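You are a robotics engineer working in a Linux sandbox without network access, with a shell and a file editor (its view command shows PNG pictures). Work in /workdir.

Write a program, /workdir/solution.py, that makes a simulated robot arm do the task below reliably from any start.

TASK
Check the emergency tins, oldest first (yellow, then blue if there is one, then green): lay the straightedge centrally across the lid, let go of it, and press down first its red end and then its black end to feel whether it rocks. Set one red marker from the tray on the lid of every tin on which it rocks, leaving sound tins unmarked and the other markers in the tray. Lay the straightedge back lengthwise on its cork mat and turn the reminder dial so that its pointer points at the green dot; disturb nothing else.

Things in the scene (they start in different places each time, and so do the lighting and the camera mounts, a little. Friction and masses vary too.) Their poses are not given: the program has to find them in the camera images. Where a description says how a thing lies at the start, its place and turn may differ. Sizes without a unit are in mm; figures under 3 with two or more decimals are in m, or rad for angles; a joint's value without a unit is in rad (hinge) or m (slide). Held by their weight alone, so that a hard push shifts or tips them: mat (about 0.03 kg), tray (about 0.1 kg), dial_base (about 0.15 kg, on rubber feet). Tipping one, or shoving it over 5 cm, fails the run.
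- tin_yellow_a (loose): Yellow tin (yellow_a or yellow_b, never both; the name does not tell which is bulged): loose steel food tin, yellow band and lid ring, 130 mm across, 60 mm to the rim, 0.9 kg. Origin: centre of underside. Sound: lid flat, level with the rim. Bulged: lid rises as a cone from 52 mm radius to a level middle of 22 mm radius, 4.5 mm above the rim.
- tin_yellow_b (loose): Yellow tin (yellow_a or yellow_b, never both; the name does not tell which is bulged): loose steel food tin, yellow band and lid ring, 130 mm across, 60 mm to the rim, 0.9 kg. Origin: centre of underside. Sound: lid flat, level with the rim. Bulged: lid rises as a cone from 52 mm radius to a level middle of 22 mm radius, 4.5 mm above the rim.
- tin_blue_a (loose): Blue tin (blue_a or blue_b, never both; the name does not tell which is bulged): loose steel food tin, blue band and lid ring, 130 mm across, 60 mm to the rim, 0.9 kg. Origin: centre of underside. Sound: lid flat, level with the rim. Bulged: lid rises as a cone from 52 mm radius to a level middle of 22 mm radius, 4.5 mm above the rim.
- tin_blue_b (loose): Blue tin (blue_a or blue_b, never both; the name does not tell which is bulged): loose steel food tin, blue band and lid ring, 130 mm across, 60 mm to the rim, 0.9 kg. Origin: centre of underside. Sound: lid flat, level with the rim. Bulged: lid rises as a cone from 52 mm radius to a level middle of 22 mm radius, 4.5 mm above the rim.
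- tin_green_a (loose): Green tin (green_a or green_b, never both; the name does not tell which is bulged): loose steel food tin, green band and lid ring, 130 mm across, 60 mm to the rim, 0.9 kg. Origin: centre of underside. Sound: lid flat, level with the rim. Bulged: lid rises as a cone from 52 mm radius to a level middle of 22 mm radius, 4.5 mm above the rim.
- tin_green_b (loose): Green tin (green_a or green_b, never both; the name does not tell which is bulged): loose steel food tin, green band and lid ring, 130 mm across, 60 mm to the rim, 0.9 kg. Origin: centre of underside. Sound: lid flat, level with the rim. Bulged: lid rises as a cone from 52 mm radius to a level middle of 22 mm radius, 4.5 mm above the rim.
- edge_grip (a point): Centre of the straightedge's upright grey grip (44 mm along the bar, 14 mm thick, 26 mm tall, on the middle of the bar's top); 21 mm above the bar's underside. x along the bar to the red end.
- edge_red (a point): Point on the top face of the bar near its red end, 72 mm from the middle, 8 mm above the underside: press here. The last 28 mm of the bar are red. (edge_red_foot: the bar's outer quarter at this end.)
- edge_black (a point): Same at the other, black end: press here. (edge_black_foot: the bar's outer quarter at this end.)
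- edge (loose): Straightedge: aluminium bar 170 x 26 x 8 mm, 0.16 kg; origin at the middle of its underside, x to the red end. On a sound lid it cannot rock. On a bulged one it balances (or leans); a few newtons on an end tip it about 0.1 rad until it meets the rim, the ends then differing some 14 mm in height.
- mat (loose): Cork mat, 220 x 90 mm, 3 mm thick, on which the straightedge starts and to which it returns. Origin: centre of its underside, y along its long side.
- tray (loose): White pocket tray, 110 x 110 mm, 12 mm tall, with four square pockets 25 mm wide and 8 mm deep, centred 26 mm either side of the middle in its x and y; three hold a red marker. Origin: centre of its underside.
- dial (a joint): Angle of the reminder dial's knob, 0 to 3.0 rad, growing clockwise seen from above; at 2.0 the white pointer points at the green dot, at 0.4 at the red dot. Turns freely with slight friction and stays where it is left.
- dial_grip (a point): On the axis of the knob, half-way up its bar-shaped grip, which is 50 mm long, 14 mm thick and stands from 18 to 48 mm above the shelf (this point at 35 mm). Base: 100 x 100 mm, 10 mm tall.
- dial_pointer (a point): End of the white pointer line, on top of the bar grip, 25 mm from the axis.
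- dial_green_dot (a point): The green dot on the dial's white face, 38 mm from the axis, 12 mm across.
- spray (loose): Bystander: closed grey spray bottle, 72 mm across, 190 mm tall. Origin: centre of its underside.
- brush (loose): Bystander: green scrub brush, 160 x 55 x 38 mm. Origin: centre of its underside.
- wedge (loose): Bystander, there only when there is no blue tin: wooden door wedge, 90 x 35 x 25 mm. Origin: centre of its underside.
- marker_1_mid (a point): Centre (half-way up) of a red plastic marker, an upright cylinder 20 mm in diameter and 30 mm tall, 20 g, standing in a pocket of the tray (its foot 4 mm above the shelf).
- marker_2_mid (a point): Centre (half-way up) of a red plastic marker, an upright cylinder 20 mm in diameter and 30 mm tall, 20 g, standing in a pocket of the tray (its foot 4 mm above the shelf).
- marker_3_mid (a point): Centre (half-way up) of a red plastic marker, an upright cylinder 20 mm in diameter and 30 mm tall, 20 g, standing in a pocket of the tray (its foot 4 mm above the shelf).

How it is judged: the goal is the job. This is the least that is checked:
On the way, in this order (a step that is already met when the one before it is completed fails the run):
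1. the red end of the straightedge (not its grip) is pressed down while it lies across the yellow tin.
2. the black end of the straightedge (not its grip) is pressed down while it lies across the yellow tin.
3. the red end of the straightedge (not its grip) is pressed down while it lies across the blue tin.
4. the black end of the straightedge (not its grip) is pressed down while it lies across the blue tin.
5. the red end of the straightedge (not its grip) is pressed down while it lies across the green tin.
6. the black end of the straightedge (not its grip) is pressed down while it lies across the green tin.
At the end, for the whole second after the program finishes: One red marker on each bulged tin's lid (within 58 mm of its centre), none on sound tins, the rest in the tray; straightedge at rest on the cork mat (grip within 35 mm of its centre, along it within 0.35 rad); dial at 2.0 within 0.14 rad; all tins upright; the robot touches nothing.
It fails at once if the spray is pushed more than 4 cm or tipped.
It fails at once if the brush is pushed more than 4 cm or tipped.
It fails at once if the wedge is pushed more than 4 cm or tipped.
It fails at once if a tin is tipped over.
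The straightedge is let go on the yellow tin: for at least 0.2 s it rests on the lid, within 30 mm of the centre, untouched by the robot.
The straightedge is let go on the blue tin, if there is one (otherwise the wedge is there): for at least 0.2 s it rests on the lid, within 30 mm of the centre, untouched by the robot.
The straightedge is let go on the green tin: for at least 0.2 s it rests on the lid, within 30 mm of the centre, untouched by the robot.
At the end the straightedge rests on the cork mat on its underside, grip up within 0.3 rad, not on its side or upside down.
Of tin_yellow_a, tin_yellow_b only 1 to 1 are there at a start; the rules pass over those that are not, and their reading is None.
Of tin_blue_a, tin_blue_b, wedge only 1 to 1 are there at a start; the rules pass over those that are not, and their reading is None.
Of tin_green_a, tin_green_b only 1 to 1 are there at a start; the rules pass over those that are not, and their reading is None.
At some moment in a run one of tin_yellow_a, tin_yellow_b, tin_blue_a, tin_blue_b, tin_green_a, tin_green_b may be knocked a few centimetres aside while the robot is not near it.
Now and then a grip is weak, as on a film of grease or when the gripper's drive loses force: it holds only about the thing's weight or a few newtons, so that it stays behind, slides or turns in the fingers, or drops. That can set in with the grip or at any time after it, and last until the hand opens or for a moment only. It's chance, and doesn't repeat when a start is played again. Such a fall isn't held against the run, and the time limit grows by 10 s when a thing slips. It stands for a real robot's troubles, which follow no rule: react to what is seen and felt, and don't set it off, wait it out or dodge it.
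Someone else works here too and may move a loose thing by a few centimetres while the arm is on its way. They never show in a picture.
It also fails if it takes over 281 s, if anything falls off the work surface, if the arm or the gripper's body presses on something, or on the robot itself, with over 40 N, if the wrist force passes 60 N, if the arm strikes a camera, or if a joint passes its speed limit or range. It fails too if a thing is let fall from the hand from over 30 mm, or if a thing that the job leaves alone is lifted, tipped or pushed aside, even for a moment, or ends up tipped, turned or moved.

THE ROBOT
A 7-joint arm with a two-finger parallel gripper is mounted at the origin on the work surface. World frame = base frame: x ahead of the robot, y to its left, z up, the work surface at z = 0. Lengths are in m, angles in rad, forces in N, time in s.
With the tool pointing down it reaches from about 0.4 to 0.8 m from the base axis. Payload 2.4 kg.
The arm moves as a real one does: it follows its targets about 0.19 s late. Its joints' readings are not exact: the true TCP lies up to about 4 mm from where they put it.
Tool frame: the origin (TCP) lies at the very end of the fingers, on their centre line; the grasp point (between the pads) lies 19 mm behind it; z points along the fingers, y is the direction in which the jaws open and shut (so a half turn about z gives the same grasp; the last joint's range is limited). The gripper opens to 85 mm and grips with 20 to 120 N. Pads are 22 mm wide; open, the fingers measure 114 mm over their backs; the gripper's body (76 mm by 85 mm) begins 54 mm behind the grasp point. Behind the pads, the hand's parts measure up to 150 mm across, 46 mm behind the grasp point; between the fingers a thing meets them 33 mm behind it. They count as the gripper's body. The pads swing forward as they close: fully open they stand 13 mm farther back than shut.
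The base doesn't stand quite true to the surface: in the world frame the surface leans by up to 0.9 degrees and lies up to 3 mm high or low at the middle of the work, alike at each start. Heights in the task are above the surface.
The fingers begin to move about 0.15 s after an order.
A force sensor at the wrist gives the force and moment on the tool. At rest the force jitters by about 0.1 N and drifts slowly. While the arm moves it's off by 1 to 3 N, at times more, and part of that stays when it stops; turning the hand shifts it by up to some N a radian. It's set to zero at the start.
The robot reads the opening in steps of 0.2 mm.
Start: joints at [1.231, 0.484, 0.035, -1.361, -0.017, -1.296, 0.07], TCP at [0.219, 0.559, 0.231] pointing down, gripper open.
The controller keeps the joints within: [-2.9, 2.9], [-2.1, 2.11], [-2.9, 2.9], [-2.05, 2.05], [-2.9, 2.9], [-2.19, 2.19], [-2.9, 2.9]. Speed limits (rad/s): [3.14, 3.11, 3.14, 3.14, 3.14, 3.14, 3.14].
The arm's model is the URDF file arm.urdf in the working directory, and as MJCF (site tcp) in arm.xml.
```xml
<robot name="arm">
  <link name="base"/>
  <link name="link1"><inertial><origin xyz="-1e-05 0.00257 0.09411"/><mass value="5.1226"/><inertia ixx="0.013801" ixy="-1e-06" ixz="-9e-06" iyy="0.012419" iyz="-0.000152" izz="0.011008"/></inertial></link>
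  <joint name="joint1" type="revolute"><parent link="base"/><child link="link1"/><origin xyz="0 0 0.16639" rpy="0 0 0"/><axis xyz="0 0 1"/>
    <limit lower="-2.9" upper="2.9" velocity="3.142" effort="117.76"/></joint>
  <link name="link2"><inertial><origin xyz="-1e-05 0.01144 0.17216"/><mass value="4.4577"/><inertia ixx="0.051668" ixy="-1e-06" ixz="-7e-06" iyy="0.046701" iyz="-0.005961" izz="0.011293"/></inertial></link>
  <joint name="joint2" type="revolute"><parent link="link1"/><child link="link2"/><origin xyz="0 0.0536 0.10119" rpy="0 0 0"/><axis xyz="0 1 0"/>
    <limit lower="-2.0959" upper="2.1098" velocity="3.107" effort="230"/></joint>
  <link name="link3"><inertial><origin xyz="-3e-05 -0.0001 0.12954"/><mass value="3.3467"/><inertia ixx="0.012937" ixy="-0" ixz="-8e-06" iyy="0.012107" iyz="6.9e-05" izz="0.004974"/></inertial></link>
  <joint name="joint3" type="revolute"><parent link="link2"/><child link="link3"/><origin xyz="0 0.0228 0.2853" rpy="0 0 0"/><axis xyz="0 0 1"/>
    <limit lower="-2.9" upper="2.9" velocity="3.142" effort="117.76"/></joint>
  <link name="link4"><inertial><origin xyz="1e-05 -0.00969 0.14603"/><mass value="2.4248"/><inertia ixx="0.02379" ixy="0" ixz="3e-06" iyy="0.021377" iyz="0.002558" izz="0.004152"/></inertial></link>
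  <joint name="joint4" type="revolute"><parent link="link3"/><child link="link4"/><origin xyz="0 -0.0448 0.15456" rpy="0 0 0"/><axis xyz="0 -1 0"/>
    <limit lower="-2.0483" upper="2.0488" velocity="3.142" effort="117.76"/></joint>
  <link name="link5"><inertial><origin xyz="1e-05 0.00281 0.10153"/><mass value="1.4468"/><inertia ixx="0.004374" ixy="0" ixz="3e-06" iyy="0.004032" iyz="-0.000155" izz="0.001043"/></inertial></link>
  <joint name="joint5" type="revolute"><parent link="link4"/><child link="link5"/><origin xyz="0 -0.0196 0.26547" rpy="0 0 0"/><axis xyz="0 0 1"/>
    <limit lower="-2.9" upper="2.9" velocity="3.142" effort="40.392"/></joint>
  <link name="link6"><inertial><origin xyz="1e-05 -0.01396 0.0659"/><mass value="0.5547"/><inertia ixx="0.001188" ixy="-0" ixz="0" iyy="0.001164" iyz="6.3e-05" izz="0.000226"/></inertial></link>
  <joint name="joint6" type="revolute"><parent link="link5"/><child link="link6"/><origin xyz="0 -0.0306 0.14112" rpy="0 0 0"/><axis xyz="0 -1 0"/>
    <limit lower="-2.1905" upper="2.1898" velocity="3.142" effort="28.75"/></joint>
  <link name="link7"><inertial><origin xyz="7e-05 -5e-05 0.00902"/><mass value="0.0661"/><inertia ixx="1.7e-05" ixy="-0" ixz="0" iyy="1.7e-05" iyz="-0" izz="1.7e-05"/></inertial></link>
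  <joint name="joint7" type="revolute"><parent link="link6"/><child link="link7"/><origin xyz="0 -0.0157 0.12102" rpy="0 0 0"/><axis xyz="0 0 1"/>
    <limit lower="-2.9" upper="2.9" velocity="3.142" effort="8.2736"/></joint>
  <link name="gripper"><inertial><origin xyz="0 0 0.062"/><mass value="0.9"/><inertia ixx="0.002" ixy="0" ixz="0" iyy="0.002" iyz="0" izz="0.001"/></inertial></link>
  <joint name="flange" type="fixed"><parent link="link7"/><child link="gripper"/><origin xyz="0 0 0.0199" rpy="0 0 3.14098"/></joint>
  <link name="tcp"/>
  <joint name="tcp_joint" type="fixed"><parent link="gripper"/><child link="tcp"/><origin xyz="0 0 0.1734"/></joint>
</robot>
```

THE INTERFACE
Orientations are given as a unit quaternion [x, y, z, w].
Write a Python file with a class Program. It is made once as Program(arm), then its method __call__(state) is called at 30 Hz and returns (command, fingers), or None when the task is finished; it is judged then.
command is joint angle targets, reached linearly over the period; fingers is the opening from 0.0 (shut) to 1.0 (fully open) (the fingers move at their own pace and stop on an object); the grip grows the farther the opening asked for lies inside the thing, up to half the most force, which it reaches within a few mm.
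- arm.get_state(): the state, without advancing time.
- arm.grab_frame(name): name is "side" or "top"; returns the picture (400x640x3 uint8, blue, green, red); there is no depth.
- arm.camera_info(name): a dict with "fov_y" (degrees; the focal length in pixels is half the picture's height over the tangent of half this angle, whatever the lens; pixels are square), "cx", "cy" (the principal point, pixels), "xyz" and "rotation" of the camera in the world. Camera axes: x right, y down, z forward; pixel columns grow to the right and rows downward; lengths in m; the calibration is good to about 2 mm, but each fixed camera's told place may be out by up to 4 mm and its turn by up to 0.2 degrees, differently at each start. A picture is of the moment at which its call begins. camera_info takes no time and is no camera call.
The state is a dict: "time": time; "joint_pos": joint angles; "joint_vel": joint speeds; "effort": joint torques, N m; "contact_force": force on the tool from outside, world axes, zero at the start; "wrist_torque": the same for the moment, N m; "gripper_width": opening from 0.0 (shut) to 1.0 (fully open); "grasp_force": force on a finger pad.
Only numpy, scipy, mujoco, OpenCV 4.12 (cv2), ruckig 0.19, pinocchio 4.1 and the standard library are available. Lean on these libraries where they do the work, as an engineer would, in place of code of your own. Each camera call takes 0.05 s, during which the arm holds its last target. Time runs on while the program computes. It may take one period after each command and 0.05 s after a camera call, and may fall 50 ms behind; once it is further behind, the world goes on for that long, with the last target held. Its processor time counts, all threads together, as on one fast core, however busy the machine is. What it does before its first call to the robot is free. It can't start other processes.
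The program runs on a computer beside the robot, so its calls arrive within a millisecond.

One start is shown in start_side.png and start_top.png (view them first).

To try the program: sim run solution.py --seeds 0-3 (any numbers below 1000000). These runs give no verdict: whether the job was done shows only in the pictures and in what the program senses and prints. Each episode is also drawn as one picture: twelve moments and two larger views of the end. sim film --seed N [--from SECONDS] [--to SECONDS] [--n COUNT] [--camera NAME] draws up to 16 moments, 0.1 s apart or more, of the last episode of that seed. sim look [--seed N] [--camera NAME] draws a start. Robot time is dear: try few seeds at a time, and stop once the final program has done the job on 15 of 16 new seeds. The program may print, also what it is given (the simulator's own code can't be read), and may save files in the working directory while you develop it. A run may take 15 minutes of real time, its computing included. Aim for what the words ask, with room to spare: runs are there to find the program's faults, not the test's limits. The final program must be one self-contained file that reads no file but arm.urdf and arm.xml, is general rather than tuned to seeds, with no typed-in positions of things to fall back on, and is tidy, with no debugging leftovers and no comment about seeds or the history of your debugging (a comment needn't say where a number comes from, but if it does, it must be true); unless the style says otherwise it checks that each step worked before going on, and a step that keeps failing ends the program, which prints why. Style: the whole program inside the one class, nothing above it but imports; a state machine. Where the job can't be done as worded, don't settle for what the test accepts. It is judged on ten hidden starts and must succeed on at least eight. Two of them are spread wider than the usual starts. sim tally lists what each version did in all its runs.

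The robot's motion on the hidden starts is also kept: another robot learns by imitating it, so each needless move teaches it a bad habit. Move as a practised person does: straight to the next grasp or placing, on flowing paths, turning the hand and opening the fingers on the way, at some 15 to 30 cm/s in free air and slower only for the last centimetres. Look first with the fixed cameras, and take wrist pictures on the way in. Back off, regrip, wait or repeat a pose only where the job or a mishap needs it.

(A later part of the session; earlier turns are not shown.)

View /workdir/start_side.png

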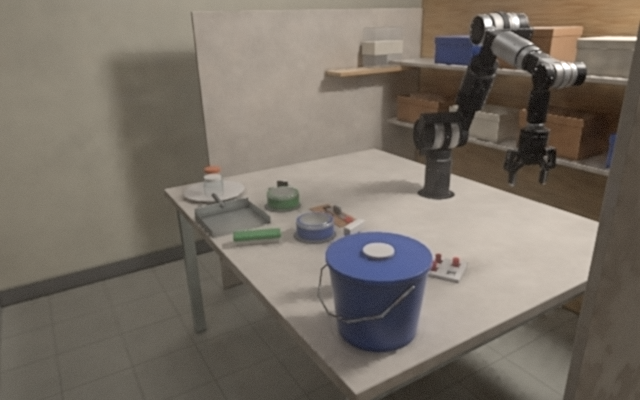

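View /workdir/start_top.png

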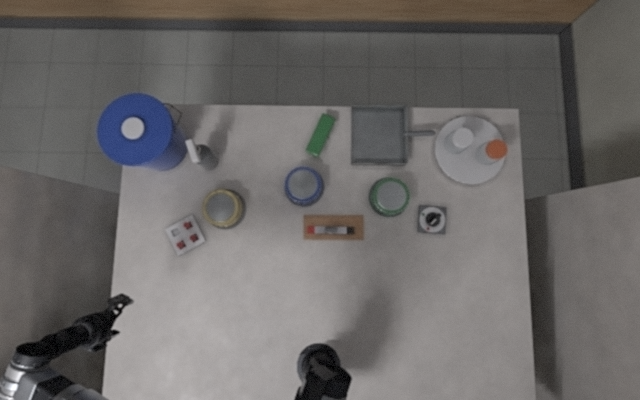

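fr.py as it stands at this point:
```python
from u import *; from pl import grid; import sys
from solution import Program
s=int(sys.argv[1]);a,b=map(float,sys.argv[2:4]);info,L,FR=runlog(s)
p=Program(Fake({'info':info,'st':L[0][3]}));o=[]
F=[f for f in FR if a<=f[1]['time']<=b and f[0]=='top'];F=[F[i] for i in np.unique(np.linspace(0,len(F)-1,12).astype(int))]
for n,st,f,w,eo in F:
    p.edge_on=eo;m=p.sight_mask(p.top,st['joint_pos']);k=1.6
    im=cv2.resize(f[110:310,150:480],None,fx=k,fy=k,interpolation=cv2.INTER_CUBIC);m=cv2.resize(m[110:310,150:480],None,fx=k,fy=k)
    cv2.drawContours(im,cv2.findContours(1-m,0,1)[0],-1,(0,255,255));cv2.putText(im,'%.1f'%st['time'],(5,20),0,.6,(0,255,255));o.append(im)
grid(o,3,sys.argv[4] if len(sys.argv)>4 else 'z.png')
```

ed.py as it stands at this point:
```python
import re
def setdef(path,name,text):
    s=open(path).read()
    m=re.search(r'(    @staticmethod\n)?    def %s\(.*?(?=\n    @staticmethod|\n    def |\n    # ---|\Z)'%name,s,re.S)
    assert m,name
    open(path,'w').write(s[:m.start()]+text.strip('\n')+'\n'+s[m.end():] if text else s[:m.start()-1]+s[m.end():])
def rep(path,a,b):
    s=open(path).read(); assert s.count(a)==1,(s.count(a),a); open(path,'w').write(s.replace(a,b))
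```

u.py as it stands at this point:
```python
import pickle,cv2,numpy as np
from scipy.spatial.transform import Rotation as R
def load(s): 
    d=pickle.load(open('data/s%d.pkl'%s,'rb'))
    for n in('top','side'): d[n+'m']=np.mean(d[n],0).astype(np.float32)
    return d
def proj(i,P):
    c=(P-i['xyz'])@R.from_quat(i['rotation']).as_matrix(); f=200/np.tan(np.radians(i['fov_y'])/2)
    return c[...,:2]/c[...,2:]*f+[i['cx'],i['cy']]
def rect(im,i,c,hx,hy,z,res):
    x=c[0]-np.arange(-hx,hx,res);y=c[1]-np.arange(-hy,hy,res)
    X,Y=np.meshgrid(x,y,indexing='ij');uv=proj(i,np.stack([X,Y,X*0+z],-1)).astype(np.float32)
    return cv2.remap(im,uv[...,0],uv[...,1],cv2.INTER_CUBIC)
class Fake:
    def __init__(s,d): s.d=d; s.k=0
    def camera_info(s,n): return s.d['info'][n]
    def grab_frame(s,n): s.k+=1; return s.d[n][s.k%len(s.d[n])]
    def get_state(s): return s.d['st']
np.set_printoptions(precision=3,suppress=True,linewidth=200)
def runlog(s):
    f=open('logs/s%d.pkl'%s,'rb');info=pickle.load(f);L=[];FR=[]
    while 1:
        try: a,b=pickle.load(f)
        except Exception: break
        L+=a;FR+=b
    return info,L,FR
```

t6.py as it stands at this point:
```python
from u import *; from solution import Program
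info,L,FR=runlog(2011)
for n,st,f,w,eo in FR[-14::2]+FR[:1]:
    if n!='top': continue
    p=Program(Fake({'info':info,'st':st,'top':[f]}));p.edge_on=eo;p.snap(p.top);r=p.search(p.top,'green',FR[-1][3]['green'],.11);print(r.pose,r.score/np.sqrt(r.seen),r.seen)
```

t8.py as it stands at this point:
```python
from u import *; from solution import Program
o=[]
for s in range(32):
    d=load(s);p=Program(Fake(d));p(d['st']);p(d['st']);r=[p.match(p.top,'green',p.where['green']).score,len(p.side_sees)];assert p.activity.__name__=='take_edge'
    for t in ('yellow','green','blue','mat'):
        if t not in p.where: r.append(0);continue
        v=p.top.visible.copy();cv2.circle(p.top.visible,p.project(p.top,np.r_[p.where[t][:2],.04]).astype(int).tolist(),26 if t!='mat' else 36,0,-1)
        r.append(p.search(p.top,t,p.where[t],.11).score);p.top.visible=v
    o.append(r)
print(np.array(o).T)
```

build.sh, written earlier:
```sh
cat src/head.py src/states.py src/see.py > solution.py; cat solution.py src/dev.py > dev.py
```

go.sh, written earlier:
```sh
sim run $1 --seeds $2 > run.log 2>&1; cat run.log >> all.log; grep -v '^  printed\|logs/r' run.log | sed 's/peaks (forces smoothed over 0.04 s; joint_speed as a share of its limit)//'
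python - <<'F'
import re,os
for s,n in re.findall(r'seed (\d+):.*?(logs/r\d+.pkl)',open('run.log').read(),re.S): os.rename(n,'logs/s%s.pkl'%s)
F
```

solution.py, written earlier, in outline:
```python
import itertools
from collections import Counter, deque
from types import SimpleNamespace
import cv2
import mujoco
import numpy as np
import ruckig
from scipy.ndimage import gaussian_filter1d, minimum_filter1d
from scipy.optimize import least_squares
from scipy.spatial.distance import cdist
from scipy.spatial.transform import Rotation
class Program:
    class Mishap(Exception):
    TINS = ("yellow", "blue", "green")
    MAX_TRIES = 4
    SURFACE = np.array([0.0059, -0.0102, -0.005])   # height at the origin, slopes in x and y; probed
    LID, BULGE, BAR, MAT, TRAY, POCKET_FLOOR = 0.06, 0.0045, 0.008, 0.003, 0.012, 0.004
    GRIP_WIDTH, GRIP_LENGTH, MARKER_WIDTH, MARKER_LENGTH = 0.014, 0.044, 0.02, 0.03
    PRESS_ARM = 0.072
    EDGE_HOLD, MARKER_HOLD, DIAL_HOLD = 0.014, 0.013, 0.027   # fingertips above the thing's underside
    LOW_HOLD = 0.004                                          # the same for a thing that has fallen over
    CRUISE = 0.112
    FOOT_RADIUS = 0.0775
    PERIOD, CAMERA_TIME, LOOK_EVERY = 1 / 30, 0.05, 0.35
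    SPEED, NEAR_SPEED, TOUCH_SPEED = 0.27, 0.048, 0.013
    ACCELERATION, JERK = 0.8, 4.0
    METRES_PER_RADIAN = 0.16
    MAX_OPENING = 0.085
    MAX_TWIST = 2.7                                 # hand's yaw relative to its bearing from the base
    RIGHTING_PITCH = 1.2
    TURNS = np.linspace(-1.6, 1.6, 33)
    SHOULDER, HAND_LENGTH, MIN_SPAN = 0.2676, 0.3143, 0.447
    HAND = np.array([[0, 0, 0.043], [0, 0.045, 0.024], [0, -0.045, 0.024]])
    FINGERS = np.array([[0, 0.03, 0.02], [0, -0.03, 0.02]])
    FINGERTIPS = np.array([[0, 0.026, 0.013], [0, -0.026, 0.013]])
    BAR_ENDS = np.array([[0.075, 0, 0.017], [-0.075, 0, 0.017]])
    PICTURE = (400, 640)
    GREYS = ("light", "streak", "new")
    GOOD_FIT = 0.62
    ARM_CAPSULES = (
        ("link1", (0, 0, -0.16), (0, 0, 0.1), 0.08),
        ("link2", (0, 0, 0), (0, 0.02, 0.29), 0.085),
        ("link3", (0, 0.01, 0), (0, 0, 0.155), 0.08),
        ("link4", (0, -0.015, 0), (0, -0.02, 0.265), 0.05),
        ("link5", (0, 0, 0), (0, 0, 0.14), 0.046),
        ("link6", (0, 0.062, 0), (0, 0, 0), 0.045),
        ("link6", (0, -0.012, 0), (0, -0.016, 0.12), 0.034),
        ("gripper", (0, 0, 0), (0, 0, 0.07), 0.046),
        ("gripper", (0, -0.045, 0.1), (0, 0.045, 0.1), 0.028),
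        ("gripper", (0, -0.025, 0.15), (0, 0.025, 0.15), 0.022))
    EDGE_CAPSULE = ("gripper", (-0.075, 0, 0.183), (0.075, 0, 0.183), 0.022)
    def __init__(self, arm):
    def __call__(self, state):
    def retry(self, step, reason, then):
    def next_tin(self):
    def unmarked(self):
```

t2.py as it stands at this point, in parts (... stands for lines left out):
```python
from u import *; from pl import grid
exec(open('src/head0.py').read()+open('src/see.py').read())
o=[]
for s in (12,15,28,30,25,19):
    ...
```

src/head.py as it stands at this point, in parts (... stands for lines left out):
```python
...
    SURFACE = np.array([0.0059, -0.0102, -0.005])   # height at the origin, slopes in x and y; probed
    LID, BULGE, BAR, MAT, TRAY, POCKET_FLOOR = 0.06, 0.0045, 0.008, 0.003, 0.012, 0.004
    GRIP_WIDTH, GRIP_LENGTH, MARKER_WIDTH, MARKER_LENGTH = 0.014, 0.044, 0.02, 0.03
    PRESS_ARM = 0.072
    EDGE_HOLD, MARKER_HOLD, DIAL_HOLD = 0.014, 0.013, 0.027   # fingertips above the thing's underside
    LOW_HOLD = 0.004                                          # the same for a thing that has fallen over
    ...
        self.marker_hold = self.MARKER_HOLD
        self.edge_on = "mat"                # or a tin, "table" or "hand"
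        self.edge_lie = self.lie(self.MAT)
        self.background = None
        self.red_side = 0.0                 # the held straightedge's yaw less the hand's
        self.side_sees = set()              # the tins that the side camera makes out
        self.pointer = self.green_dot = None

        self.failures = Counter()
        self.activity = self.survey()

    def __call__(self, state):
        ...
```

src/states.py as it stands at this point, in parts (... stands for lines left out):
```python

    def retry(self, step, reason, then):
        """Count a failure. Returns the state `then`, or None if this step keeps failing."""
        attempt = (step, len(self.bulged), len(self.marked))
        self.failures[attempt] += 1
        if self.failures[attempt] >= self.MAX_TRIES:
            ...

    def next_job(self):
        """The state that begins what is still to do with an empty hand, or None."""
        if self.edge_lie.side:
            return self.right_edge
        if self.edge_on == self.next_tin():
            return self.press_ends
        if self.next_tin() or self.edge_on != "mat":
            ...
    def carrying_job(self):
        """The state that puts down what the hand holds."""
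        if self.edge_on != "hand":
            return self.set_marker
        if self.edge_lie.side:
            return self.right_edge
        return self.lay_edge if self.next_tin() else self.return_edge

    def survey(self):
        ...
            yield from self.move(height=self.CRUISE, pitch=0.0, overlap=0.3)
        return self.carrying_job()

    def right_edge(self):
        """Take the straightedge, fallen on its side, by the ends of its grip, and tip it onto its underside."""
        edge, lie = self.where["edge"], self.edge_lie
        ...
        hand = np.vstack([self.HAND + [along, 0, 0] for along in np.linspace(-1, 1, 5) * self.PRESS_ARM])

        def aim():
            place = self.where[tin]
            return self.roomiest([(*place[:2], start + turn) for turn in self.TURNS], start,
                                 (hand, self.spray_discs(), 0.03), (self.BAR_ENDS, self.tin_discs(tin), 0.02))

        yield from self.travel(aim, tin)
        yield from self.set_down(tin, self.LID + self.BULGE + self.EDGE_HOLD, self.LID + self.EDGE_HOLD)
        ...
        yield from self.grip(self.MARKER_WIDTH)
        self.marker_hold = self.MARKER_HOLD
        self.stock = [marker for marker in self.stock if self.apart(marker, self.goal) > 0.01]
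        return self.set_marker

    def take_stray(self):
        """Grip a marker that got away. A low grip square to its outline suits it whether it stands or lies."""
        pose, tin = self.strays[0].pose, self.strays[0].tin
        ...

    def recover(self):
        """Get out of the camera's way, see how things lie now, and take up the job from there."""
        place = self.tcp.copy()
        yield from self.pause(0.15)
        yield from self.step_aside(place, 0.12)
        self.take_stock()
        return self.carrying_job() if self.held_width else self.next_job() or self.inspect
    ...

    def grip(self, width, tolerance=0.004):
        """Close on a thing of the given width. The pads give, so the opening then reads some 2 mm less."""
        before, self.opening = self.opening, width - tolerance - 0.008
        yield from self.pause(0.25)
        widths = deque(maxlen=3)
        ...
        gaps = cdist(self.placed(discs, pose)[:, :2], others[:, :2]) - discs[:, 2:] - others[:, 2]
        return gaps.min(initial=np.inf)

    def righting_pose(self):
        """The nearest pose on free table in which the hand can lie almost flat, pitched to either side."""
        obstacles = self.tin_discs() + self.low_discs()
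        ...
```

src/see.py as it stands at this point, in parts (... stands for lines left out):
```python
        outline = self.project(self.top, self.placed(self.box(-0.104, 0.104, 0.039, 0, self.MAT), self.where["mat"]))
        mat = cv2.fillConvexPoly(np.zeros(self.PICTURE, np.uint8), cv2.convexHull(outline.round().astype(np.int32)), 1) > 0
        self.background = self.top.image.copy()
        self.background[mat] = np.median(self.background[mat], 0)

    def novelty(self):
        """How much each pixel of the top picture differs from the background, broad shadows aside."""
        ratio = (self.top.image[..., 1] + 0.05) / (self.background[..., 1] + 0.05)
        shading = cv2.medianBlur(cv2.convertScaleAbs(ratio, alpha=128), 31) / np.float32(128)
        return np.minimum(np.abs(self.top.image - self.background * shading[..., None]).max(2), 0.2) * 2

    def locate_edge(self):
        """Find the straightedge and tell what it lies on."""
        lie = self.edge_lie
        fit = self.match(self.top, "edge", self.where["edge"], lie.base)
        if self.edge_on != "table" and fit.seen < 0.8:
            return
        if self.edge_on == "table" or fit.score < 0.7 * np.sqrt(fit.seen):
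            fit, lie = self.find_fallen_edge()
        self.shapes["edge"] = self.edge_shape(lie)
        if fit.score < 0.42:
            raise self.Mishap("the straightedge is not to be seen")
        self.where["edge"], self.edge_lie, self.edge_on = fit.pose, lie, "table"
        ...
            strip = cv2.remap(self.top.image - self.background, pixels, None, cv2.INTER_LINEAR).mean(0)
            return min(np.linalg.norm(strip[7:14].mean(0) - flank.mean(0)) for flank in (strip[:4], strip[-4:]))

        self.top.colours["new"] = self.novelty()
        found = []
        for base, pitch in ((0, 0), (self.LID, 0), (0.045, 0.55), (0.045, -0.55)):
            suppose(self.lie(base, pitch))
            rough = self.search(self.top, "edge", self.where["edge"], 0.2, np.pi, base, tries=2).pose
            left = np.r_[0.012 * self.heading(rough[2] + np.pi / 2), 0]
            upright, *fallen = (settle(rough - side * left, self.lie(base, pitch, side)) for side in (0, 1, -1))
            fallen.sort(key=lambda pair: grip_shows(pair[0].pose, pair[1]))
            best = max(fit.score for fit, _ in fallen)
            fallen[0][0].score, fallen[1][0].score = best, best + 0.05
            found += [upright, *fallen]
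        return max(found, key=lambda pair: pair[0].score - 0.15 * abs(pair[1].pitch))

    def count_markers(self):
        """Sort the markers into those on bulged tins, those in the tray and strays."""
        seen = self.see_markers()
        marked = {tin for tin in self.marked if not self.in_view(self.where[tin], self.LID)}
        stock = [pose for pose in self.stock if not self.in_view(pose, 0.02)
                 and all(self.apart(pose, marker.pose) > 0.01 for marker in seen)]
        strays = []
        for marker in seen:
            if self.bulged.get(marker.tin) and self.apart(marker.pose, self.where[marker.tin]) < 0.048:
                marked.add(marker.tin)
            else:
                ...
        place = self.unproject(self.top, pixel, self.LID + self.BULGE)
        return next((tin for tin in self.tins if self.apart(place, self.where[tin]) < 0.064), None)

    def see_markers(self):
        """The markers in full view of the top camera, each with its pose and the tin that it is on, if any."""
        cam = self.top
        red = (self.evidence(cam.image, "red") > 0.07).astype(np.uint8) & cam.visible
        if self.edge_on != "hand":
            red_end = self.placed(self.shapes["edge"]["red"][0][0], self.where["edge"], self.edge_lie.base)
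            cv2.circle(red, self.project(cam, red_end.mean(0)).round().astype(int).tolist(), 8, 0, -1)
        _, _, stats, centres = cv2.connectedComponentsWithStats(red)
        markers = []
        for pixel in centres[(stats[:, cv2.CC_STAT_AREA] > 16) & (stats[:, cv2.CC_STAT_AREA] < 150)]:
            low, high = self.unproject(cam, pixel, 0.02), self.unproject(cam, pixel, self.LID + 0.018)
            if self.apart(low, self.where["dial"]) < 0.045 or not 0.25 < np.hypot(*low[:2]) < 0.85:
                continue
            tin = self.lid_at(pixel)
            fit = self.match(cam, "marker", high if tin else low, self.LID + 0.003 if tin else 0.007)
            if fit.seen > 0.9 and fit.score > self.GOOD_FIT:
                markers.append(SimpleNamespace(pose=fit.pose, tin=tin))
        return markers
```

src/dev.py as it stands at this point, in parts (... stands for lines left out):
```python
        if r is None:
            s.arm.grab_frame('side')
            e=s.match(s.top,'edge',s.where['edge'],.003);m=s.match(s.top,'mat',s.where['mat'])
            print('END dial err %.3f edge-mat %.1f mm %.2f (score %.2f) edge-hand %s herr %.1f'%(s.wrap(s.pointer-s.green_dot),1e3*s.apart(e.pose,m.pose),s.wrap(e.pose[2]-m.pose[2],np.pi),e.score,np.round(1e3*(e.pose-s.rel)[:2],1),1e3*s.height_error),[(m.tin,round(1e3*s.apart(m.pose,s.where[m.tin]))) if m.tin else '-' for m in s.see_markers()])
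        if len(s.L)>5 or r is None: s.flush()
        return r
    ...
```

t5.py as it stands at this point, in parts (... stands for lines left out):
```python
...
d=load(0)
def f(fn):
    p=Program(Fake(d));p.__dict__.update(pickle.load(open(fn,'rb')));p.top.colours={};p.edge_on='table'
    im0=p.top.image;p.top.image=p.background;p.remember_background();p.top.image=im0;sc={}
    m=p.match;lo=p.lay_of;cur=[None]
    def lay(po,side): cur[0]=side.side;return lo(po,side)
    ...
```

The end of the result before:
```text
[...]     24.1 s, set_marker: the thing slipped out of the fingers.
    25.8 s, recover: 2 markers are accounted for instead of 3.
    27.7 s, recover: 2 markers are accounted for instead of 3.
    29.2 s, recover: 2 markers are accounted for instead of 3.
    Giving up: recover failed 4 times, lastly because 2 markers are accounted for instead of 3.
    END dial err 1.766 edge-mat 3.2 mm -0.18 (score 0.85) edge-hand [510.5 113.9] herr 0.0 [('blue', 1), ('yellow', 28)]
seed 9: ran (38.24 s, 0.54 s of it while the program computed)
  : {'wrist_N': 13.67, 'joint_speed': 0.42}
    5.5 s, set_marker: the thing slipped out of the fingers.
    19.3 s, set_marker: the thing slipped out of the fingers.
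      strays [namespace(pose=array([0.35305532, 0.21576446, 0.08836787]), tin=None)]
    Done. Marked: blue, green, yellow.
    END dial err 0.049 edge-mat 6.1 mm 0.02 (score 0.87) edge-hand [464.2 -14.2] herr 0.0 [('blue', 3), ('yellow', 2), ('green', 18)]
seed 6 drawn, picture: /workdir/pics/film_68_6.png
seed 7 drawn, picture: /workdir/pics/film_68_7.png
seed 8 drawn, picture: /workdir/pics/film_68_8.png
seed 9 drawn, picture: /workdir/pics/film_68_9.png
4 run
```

```bash
cd /workdir; python t5.py 77; python fr.py 8 22 40 z2.png
```

View /workdir/z.png

View /workdir/z2.png

View /workdir/pics/film_64_5.png

```text
22 19
```

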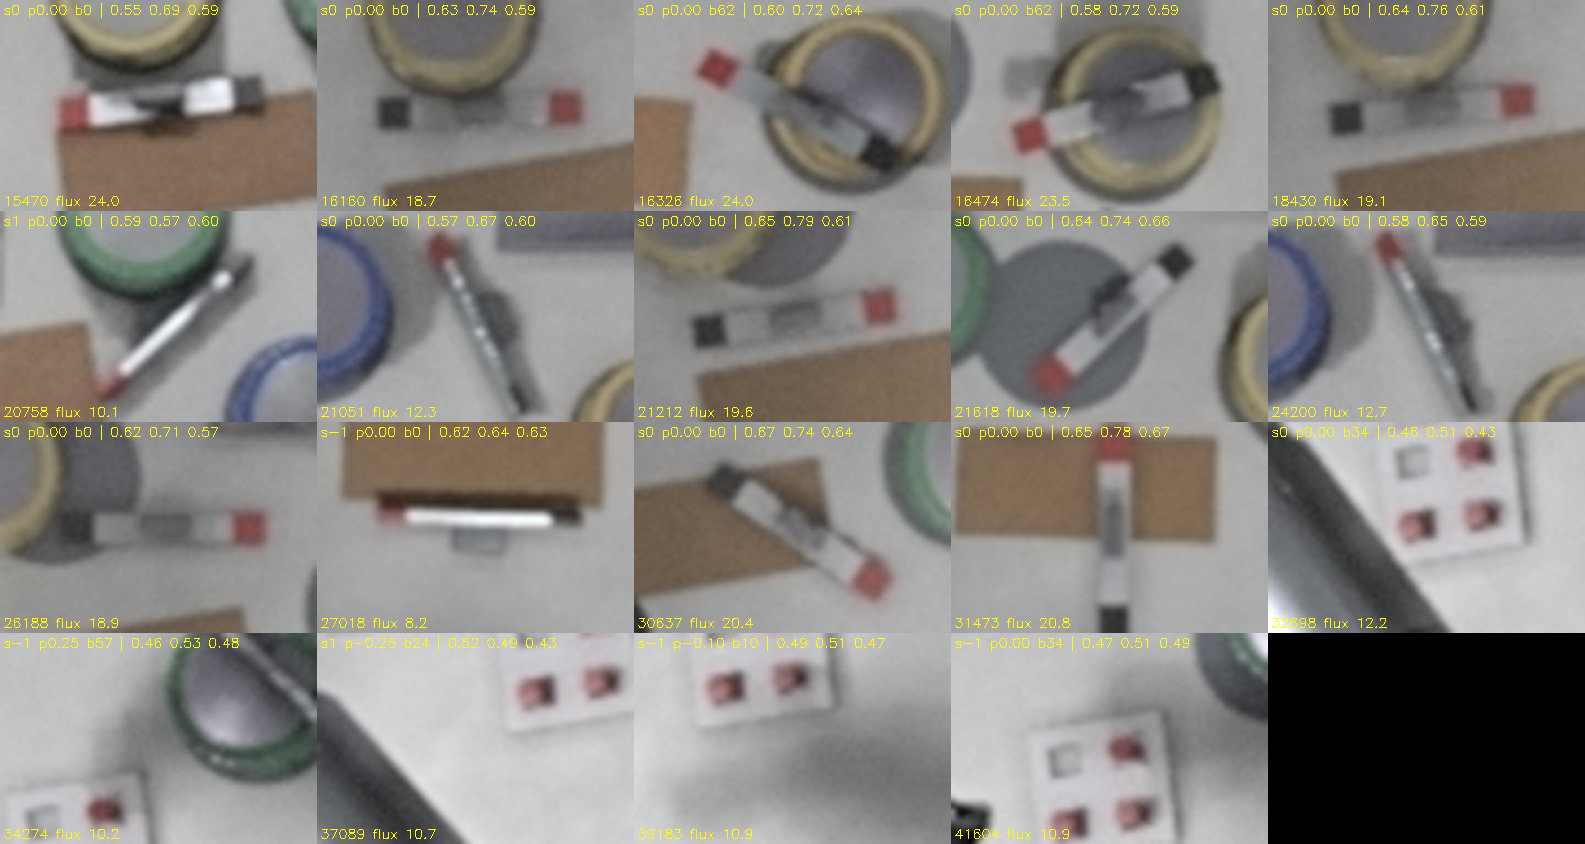

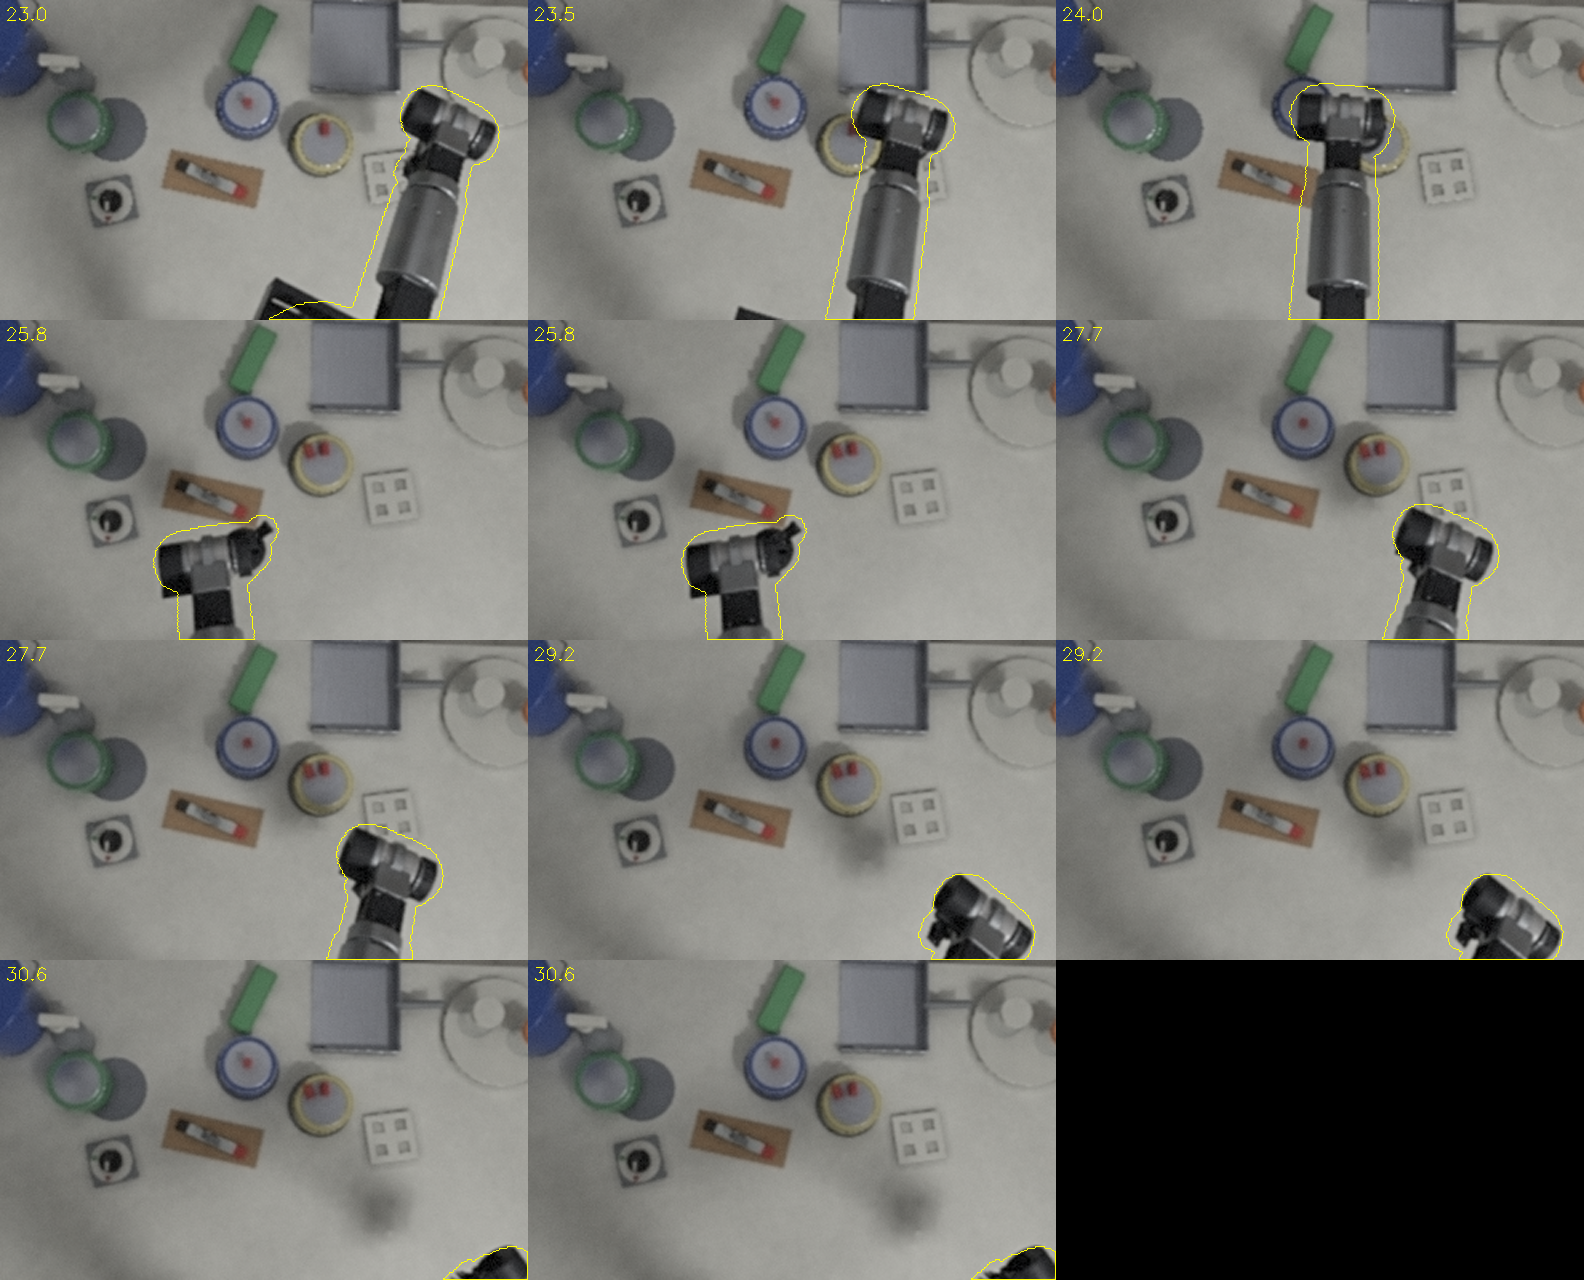

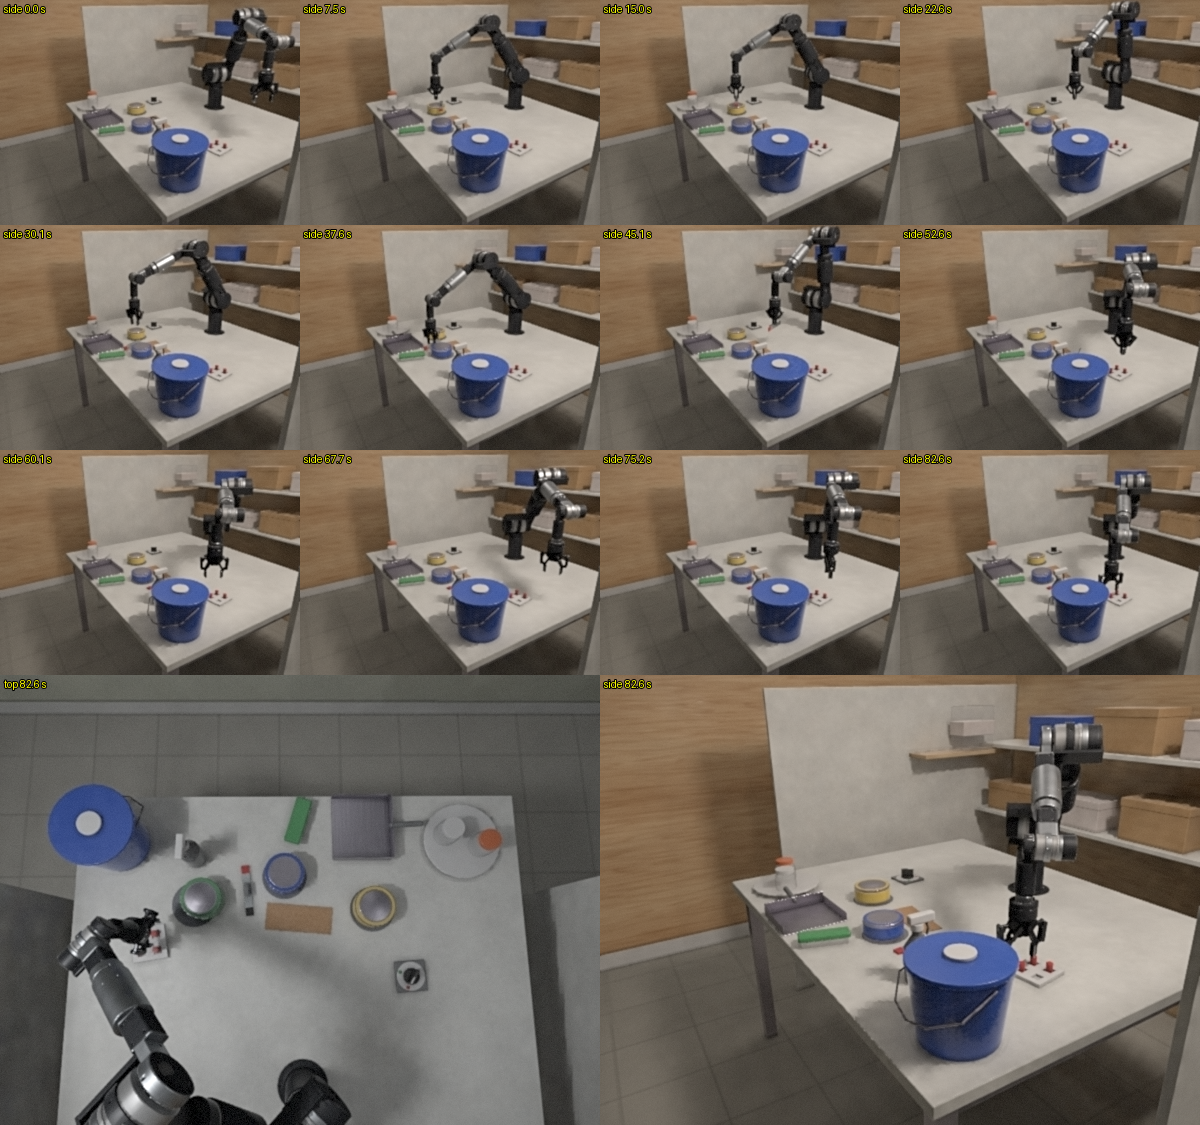

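```bash
cd /workdir; cp logs/s8.pkl logs/s308.pkl; python - <<'E'
from ed import *
H,S,P='src/head.py','src/states.py','src/see.py'
rep(H,'        self.background = None\n','')
rep(H,'        self.failures = Counter()\n','        self.background = self.upright_redness = None\n\n        self.trouble_spot = self.tcp\n        self.failures = Counter()\n')
rep(H,'= None\n\n        self.background','= None\n        self.background')
rep(H,'    PRESS_ARM = 0.072','    BAR_WIDTH, PRESS_ARM = 0.026, 0.072')
rep(S,'''        attempt = (step,''','''        if step != "recover":
            self.trouble_spot = self.tcp
        attempt = (step,''')
rep(S,'        place = self.tcp.copy()\n','');rep(S,'step_aside(place, 0.12)','step_aside(self.trouble_spot, 0.13)')
rep(S,'''        if self.edge_lie.side:
            return self.right_edge
        if self.edge_on ==''','''        if self.edge_on == "table" and self.edge_is_hemmed_in():
            return self.free_edge
        if self.edge_lie.side:
            return self.right_edge
        if self.edge_on ==''')
rep(S,'''    def righting_pose''','''    def edge_is_hemmed_in(self):
        """Whether a tin leaves no room for the fingers at the grip of the fallen straightedge."""
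        lie = self.edge_lie
        fingers = np.array([(along, -0.012 * lie.side, 0.022) for along in (-0.04, 0.04)]) if lie.side else self.FINGERS
        return (lie.base < 0.015 and self.apart(self.where["edge"], self.where["mat"]) > 0.02
                and self.gap(fingers, self.where["edge"], self.tin_discs()) < 0)

    def righting_pose''')
rep(S,'''    def right_edge''','''    def free_edge(self):
        """Pinch the fallen straightedge by its freer end and move it to the mat, where there is room."""
        edge, side, mat = self.where["edge"], self.edge_lie.side, self.where["mat"]
        offsets = np.array([(along, 0.012 * side, 0) for along in (-0.068, 0.068)])
        offset, end = max(zip(offsets, self.placed(offsets, edge)),
                          key=lambda pair: self.gap(self.FINGERS, [*pair[1][:2], edge[2]], self.tin_discs()))
        width = self.BAR + 0.004 if side else self.BAR_WIDTH
        yield from self.travel(lambda: [*end[:2], self.nearest_yaw(end, edge[2])], opening=width + 0.014)
        yield from self.lower(0.002, wary=True)
        yield from self.grip(width, tolerance=0.006)
        self.held_width = None
        yaw = self.nearest_yaw(mat, mat[2])
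        place = self.placed(offset, [*mat[:2], edge[2] + yaw - self.goal[3]])
        yield from self.travel(lambda: [*place[:2], yaw])
        yield from self.lower(0.002, wary=True)
        self.where["edge"] = mat.copy()
        yield from self.release()
        return self.retry("free_edge", "the straightedge lay against a tin", self.recover)

    def right_edge''')
rep(S,'''        yield from self.grip(width, tolerance=0.006)
        self.held_width = None
        yaw = self.nearest_yaw(mat, mat[2])
        place = self.placed(offset, [*mat[:2], edge[2] + yaw - self.goal[3]])''','''        yield from self.grip_edge(width, tolerance=0.006)
        self.pinch = offset
        return self.bring_edge

    def bring_edge(self):
        """Put the straightedge, held by one end, down on the mat, where there is room to take it properly."""
        mat = self.where["mat"]
        yaw = self.nearest_yaw(mat, mat[2])
        place = self.placed(self.pinch, [*mat[:2], yaw + self.red_side])''')
rep(S,'''        self.where["edge"] = mat.copy()
''','''        self.edge_on, self.where["edge"] = "table", mat.copy()
''')
rep(S,' by its freer end and move it to the mat, where there is room."""\n        edge, side, mat = self.where["edge"], self.edge_lie.side, self.where["mat"]',', which lies against a tin, by its freer end."""\n        edge, side = self.where["edge"], self.edge_lie.side')
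setdef(S,'grip_edge','''
    def grip_edge(self, width, tolerance=0.004):
        yield from self.grip(width, tolerance)
        self.edge_on, self.red_side, self.pinch = "hand", self.where["edge"][2] - self.goal[3], None
''')
rep(H,'        self.side_sees','        self.pinch = None                   # where it is held, if not by its grip\n        self.side_sees')
rep(S,'''            return self.set_marker
        if self.edge_lie.side:''','''            return self.set_marker
        if self.pinch is not None:
            return self.bring_edge
        if self.edge_lie.side:''')
rep(S,'self.opening, width - tolerance - 0.008','self.opening, max(0.0, width - tolerance - 0.008)')
rep(S,'''            place = self.where[tin]
            return self.roomiest([(*place[:2], start + turn)''','''            place = self.where[tin]
            if self.apart(place, self.where["spray"]) < 0.125:
                place = place + 0.07 * (place - self.where["spray"])
            return self.roomiest([(*place[:2], start + turn)''')
rep(P,'''        self.background[mat] = np.median(self.background[mat], 0)
''','''        self.background[mat] = np.median(self.background[mat], 0)
        self.upright_redness = self.redness(self.where["edge"], self.edge_lie)

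    def red_end_pixel(self, pose, lie):
        solid, _ = self.edge_shape(lie)["red"][0]
        return self.project(self.top, self.placed(solid.mean(0), pose, lie.base)).round().astype(int)

    def redness(self, pose, lie):
        """How much red the straightedge's end shows: about half as much on its side as upright."""
        col, row = self.red_end_pixel(pose, lie)
        return self.top.colours["red"][row - 8:row + 9, col - 8:col + 9].sum()
''')
rep(P,'''        self.top.colours["new"] = self.novelty()
''','''        self.top.colours["new"] = self.novelty()
        for marker in self.stock:           # not to be taken for the red end
            cv2.circle(self.top.colours["red"], self.project(self.top, np.r_[marker[:2], 0.02]).astype(int), 7, 0, -1)
''')
rep(P,'''            fallen[0][0].score, fallen[1][0].score = best, best + 0.05
            found += [upright, *fallen]
        return max''','''            fit, lie = fallen[-1]
            fit.score = best + (0.08 if self.redness(fit.pose, lie) < 0.75 * self.upright_redness else 0.02)
            found += [upright, (fit, lie)]
        del self.top.colours["red"]
        return max''')
rep(P,'fit.score < 0.42:','fit.score < 0.5:')
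setdef(P,'see_markers','''
    def see_markers(self):
        """The markers in full view of the top camera, each with its pose and the tin that it is on, if any."""
        cam = self.top
        red = cv2.GaussianBlur(self.evidence(cam.image, "red"), (0, 0), 1)
        peaks = (red == cv2.dilate(red, np.ones((7, 7)))) & (red > 0.09) & (cam.visible > 0)
        markers = []
        for pixel in np.argwhere(peaks)[:, ::-1]:
            tin = self.lid_at(pixel)
            base = self.LID + 0.003 if tin else 0.007
            near = self.unproject(cam, pixel, base + self.MARKER_LENGTH / 2)
            if self.apart(near, self.where["dial"]) < 0.045 or not 0.25 < np.hypot(*near[:2]) < 0.85:
                continue
            if self.edge_on != "hand" and self.apart(pixel, self.red_end_pixel(self.where["edge"], self.edge_lie)) < 6:
                continue
            fit = self.match(cam, "marker", near, base)
            if fit.seen > 0.9 and fit.score > 0.58 and all(self.apart(fit.pose, m.pose) > 0.014 for m in markers):
                markers.append(SimpleNamespace(pose=fit.pose, tin=tin))
        return markers
''')
rep(P,'''            if self.bulged.get(marker.tin) and self.apart(marker.pose, self.where[marker.tin]) < 0.048:''','''            if (self.bulged.get(marker.tin) and marker.tin not in marked
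                    and self.apart(marker.pose, self.where[marker.tin]) < 0.048):''')
rep(P,'''if not self.in_view(self.where[tin], self.LID)}
''','''if not self.in_view(self.where[tin], self.LID)}
        marked -= {marker.tin for marker in seen}
''')
rep('t5.py',"p.remember_background();p.top.image=im0;","p.top.colours={'red':p.evidence(im0,'red')};p.remember_background();p.upright_redness=20;p.top.image=im0;")
E
sh build.sh; cat > t6.py <<'E'
from u import *; from solution import Program
info,L,FR=runlog(308)
n,st,f,w,eo=FR[-2]
p=Program(Fake({'info':info,'st':FR[0][1],'top':[FR[0][2]]}));p.snap(p.top);p.calibrate_top();p.arm.d['top']=[f];p.state=st;p.where=w;p.tins=list(p.TINS);p.snap(p.top);print(p.see_markers())
E
python t6.py; python t8.py | head -1; time sh go.sh dev.py 12-23 | grep -v 'edge mat\|drawn\| rel ' | cut -c1-170
```

```text
[namespace(pose=array([0.674, 0.036, 0.   ]), tin='blue'), namespace(pose=array([ 0.621, -0.135,  0.   ]), tin='yellow'), namespace(pose=array([ 0.613, -0.101,  0.   ]), tin='yellow')]
[[0.909 0.889 0.896 0.903 0.912 0.876 0.908 0.899 0.907 0.921 0.901 0.897 0.908 0.857 0.909 0.831 0.885 0.906 0.918 0.82  0.881 0.87  0.895 0.881 0.909 0.872 0.873 0.865 0.842 0.85  0.828 0.887]
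seed 12: ran (74.08 s, 3.02 s of it while the program computed)
  : {'wrist_N': 19.13, 'joint_speed': 0.43}; upsets: ['tin_yellow_a knocked at 17.9 s']
    The yellow tin is sound (rocking resistance [0.34 0.35] N).
      18.1 moved yellow [0.05  0.007 0.   ]
      19.0 moved yellow [0.019 0.003 0.   ]
    The blue tin is bulged (rocking resistance [2.01 1.65] N).
    28.6 s, lay_edge: the thing slipped out of the fingers.
      fallen score 0.75
      edge blue [ 0.609 -0.329 -4.517] namespace(base=np.float64(0.0645), pitch=np.float64(0.0), side=0)
    The green tin is bulged (rocking resistance [1.49 1.13] N).
    Done. Marked: blue, green.
    END dial err -0.021 edge-mat 1.5 mm -0.00 (score 0.88) edge-hand [ 0.3 -1.5] herr -0.4 [('blue', 1), ('green', 2), '-']
seed 13: ran (58.47 s, 0.62 s of it while the program computed)
  : {'wrist_N': 18.96, 'joint_speed': 0.57}; upsets: ['tin_yellow_b knocked at 50.0 s']
    The yellow tin is bulged (rocking resistance [1.01 1.11] N).
    The green tin is bulged (rocking resistance [1.32 1.31] N).
    51.1 s, turn_dial: the hand met something.
      53.0 moved yellow [0.012 0.075 0.   ]
    53.0 s, recover: 4 markers are accounted for instead of 3.
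    54.4 s, recover: 4 markers are accounted for instead of 3.
    55.7 s, recover: 4 markers are accounted for instead of 3.
    Giving up: recover failed 4 times, lastly because 4 markers are accounted for instead of 3.
    END dial err 1.475 edge-mat 1.0 mm -0.01 (score 0.87) edge-hand [0.6 0.2] herr -0.4 [('yellow', 17), ('green', 3), '-']
seed 14: ran (53.53 s, 0.74 s of it while the program computed)
  : {'wrist_N': 17.27, 'joint_speed': 0.27}; upsets: ['tin_green_a knocked at 49.1 s']
    The yellow tin is bulged (rocking resistance [1.63 2.09] N).
    The green tin is sound (rocking resistance [-0.17 -0.  ] N).
    45.4 s, turn_dial: the hand met something.
    47.3 s, recover: 4 markers are accounted for instead of 3.
      49.5 moved green [-0.03   0.028  0.   ]
    49.5 s, recover: 4 markers are accounted for instead of 3.
    50.8 s, recover: 4 markers are accounted for instead of 3.
    Giving up: recover failed 4 times, lastly because 4 markers are accounted for instead of 3.
    END dial err 1.066 edge-mat 4.2 mm 0.01 (score 0.80) edge-hand [ 1.9 -0.8] herr -0.1 [('yellow', 3), '-', '-']
seed 15: ran (58.21 s, 3.88 s of it while the program computed)
  : {'wrist_N': 14.37, 'joint_speed': 0.46}; upsets: ['tin_green_a knocked at 37.8 s']
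    The yellow tin is bulged (rocking resistance [1.23 1.1 ] N).
    The green tin is sound (rocking resistance [0.62 0.07] N).
    28.7 s, return_edge: the thing slipped out of the fingers.
      fallen score 0.75
      edge green [ 0.688  0.022 -1.584] namespace(base=np.float64(0.06), pitch=np.float64(0.0), side=0)
      34.8 moved edge [-0.006 -0.     0.096]
      38.8 moved green [ 0.061 -0.034  0.   ]
      56.7 moved dial [ 0.003  0.004 -0.028]
    Done. Marked: yellow.
    END dial err -0.045 edge-mat 1.3 mm -0.00 (score 0.76) edge-hand [ 0.4 -0.7] herr -0.2 [('yellow', 5), '-', '-']
seed 16: ran (48.03 s, 0.61 s of it while the program computed)
  : {'wrist_N': 21.22, 'joint_speed': 0.42}
    The yellow tin is bulged (rocking resistance [1.11 1.85] N).
    The green tin is sound (rocking resistance [-0.18 -0.09] N).
    Done. Marked: yellow.
    END dial err 0.036 edge-mat 2.4 mm -0.00 (score 0.78) edge-hand [ 0.9 -1.4] herr -0.2 [('yellow', 4), '-', '-']
seed 17: ran (60.73 s, 0.47 s of it while the program computed)
  : {'wrist_N': 26.93, 'joint_speed': 0.42}; upsets: ['tin_blue_b knocked at 41.4 s']
    The yellow tin is sound (rocking resistance [0.44 0.15] N).
    The blue tin is sound (rocking resistance [0.32 0.27] N).
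    The green tin is bulged (rocking resistance [1.23 1.63] N).
      41.6 moved blue [-0.044  0.006  0.   ]
      43.0 moved blue [-0.01   0.001  0.   ]
      59.3 moved dial [-0.004  0.     0.011]
    Done. Marked: green.
    END dial err 0.050 edge-mat 1.7 mm -0.00 (score 0.82) edge-hand [ 0.1 -2.4] herr -0.3 [('green', 2), '-', '-']
seed 18: ran (52.78 s, 8.8 s of it while the program computed)
  : {'wrist_N': 22.66, 'joint_speed': 0.28}; upsets: ['tin_blue_b knocked at 8.0 s']
      11.9 moved blue [-0.024 -0.036  0.   ]
    The yellow tin is bulged (rocking resistance [1.71 1.63] N).
    17.1 s, lay_edge: the thing slipped out of the fingers.
      fallen score 0.70
      edge table [ 0.626  0.118 -4.789] namespace(base=np.float64(0.0645), pitch=np.float64(0.0), side=-1)
    26.2 s, right_edge: the fingers closed to 32 mm, not 44 mm.
      fallen score 0.70
      edge table [ 0.65   0.116 -4.78 ] namespace(base=np.float64(0.0645), pitch=np.float64(0.0), side=1)
    35.0 s, right_edge: the fingers closed to 32 mm, not 44 mm.
      fallen score 0.70
      edge table [ 0.638  0.112 -4.815] namespace(base=np.float64(0.0645), pitch=np.float64(0.0), side=1)
    43.0 s, right_edge: the fingers closed to 32 mm, not 44 mm.
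      fallen score 0.68
      edge table [ 0.628  0.114 -4.996] namespace(base=np.float64(0.0645), pitch=np.float64(0.0), side=1)
    Giving up: right_edge failed 4 times, lastly because the fingers closed to 32 mm, not 44 mm.
    END dial err 1.391 edge-mat 294.5 mm -0.25 (score 0.64) edge-hand [-0.8  1.8] herr -0.3 []
seed 19: ran (88.33 s, 0.97 s of it while the program computed)
  : {'wrist_N': 20.79, 'joint_speed': 0.5}; upsets: ['tin_green_b knocked at 12.7 s']
    The yellow tin is sound (rocking resistance [-0.04  0.16] N).
      15.3 moved green [-0.031 -0.015  0.   ]
    The blue tin is bulged (rocking resistance [1.67 1.24] N).
    The green tin is bulged (rocking resistance [1.3  1.24] N).
    68.7 s, inspect: the job is not yet done.
    73.8 s, inspect: the job is not yet done.
    78.7 s, inspect: the job is not yet done.
    81.0 s, turn_dial: the hand met something.
    82.9 s, recover: 4 markers are accounted for instead of 3.
    84.2 s, recover: 4 markers are accounted for instead of 3.
    85.5 s, recover: 4 markers are accounted for instead of 3.
    Giving up: recover failed 4 times, lastly because 4 markers are accounted for instead of 3.
    END dial err -0.158 edge-mat 2.2 mm 0.00 (score 0.83) edge-hand [-0.5 -0.9] herr -0.3 [('green', 2), ('blue', 5), '-']
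seed 20: ran (55.23 s, 0.84 s of it while the program computed)
  : {'wrist_N': 13.72, 'joint_speed': 0.42}
    The yellow tin is bulged (rocking resistance [1.66 1.08] N).
    The green tin is bulged (rocking resistance [2.04 1.42] N).
    Done. Marked: green, yellow.
    END dial err -0.023 edge-mat 1.0 mm 0.00 (score 0.82) edge-hand [ 0.8 -1.8] herr -0.4 [('yellow', 4), ('green', 5), '-']
seed 21: ran (47.56 s, 0.46 s of it while the program computed)
  : {'wrist_N': 19.9, 'joint_speed': 0.42}; upsets: ['tin_yellow_b knocked at 41.8 s']
    The yellow tin is bulged (rocking resistance [1.8  2.18] N).
    The green tin is sound (rocking resistance [-0.01  0.3 ] N).
      46.1 moved yellow [ 0.055 -0.024  0.   ]
    Done. Marked: yellow.
    END dial err -0.053 edge-mat 1.2 mm -0.01 (score 0.81) edge-hand [ 1.1 -0.2] herr -0.2 [('yellow', 14), '-', '-']
seed 22: ran (51.3 s, 0.73 s of it while the program computed)
  : {'wrist_N': 17.69, 'joint_speed': 0.44}
    The yellow tin is bulged (rocking resistance [2.01 1.3 ] N).
    The green tin is sound (rocking resistance [-0.25 -0.06] N).
    44.9 s, inspect: the job is not yet done.
    Done. Marked: yellow.
    END dial err -0.087 edge-mat 1.2 mm 0.01 (score 0.80) edge-hand [0.9 1.6] herr -0.2 [('yellow', 5), '-', '-']
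seed 23: ran (60.04 s, 0.61 s of it while the program computed)
  : {'wrist_N': 18.45, 'joint_speed': 0.42}; upsets: ['tin_green_b knocked at 39.8 s']
    The yellow tin is sound (rocking resistance [-0.11  0.32] N).
    The blue tin is sound (rocking resistance [-0.24  0.21] N).
    The green tin is bulged (rocking resistance [1.57 1.49] N).
      40.1 moved green [-0.035 -0.049  0.   ]
    Done. Marked: green.
    END dial err -0.074 edge-mat 2.2 mm -0.01 (score 0.82) edge-hand [0.5 1. ] herr -0.4 [('green', 3), '-', '-']
12 run

real	9m12.697s
user	0m0.113s
sys	0m0.061s
```

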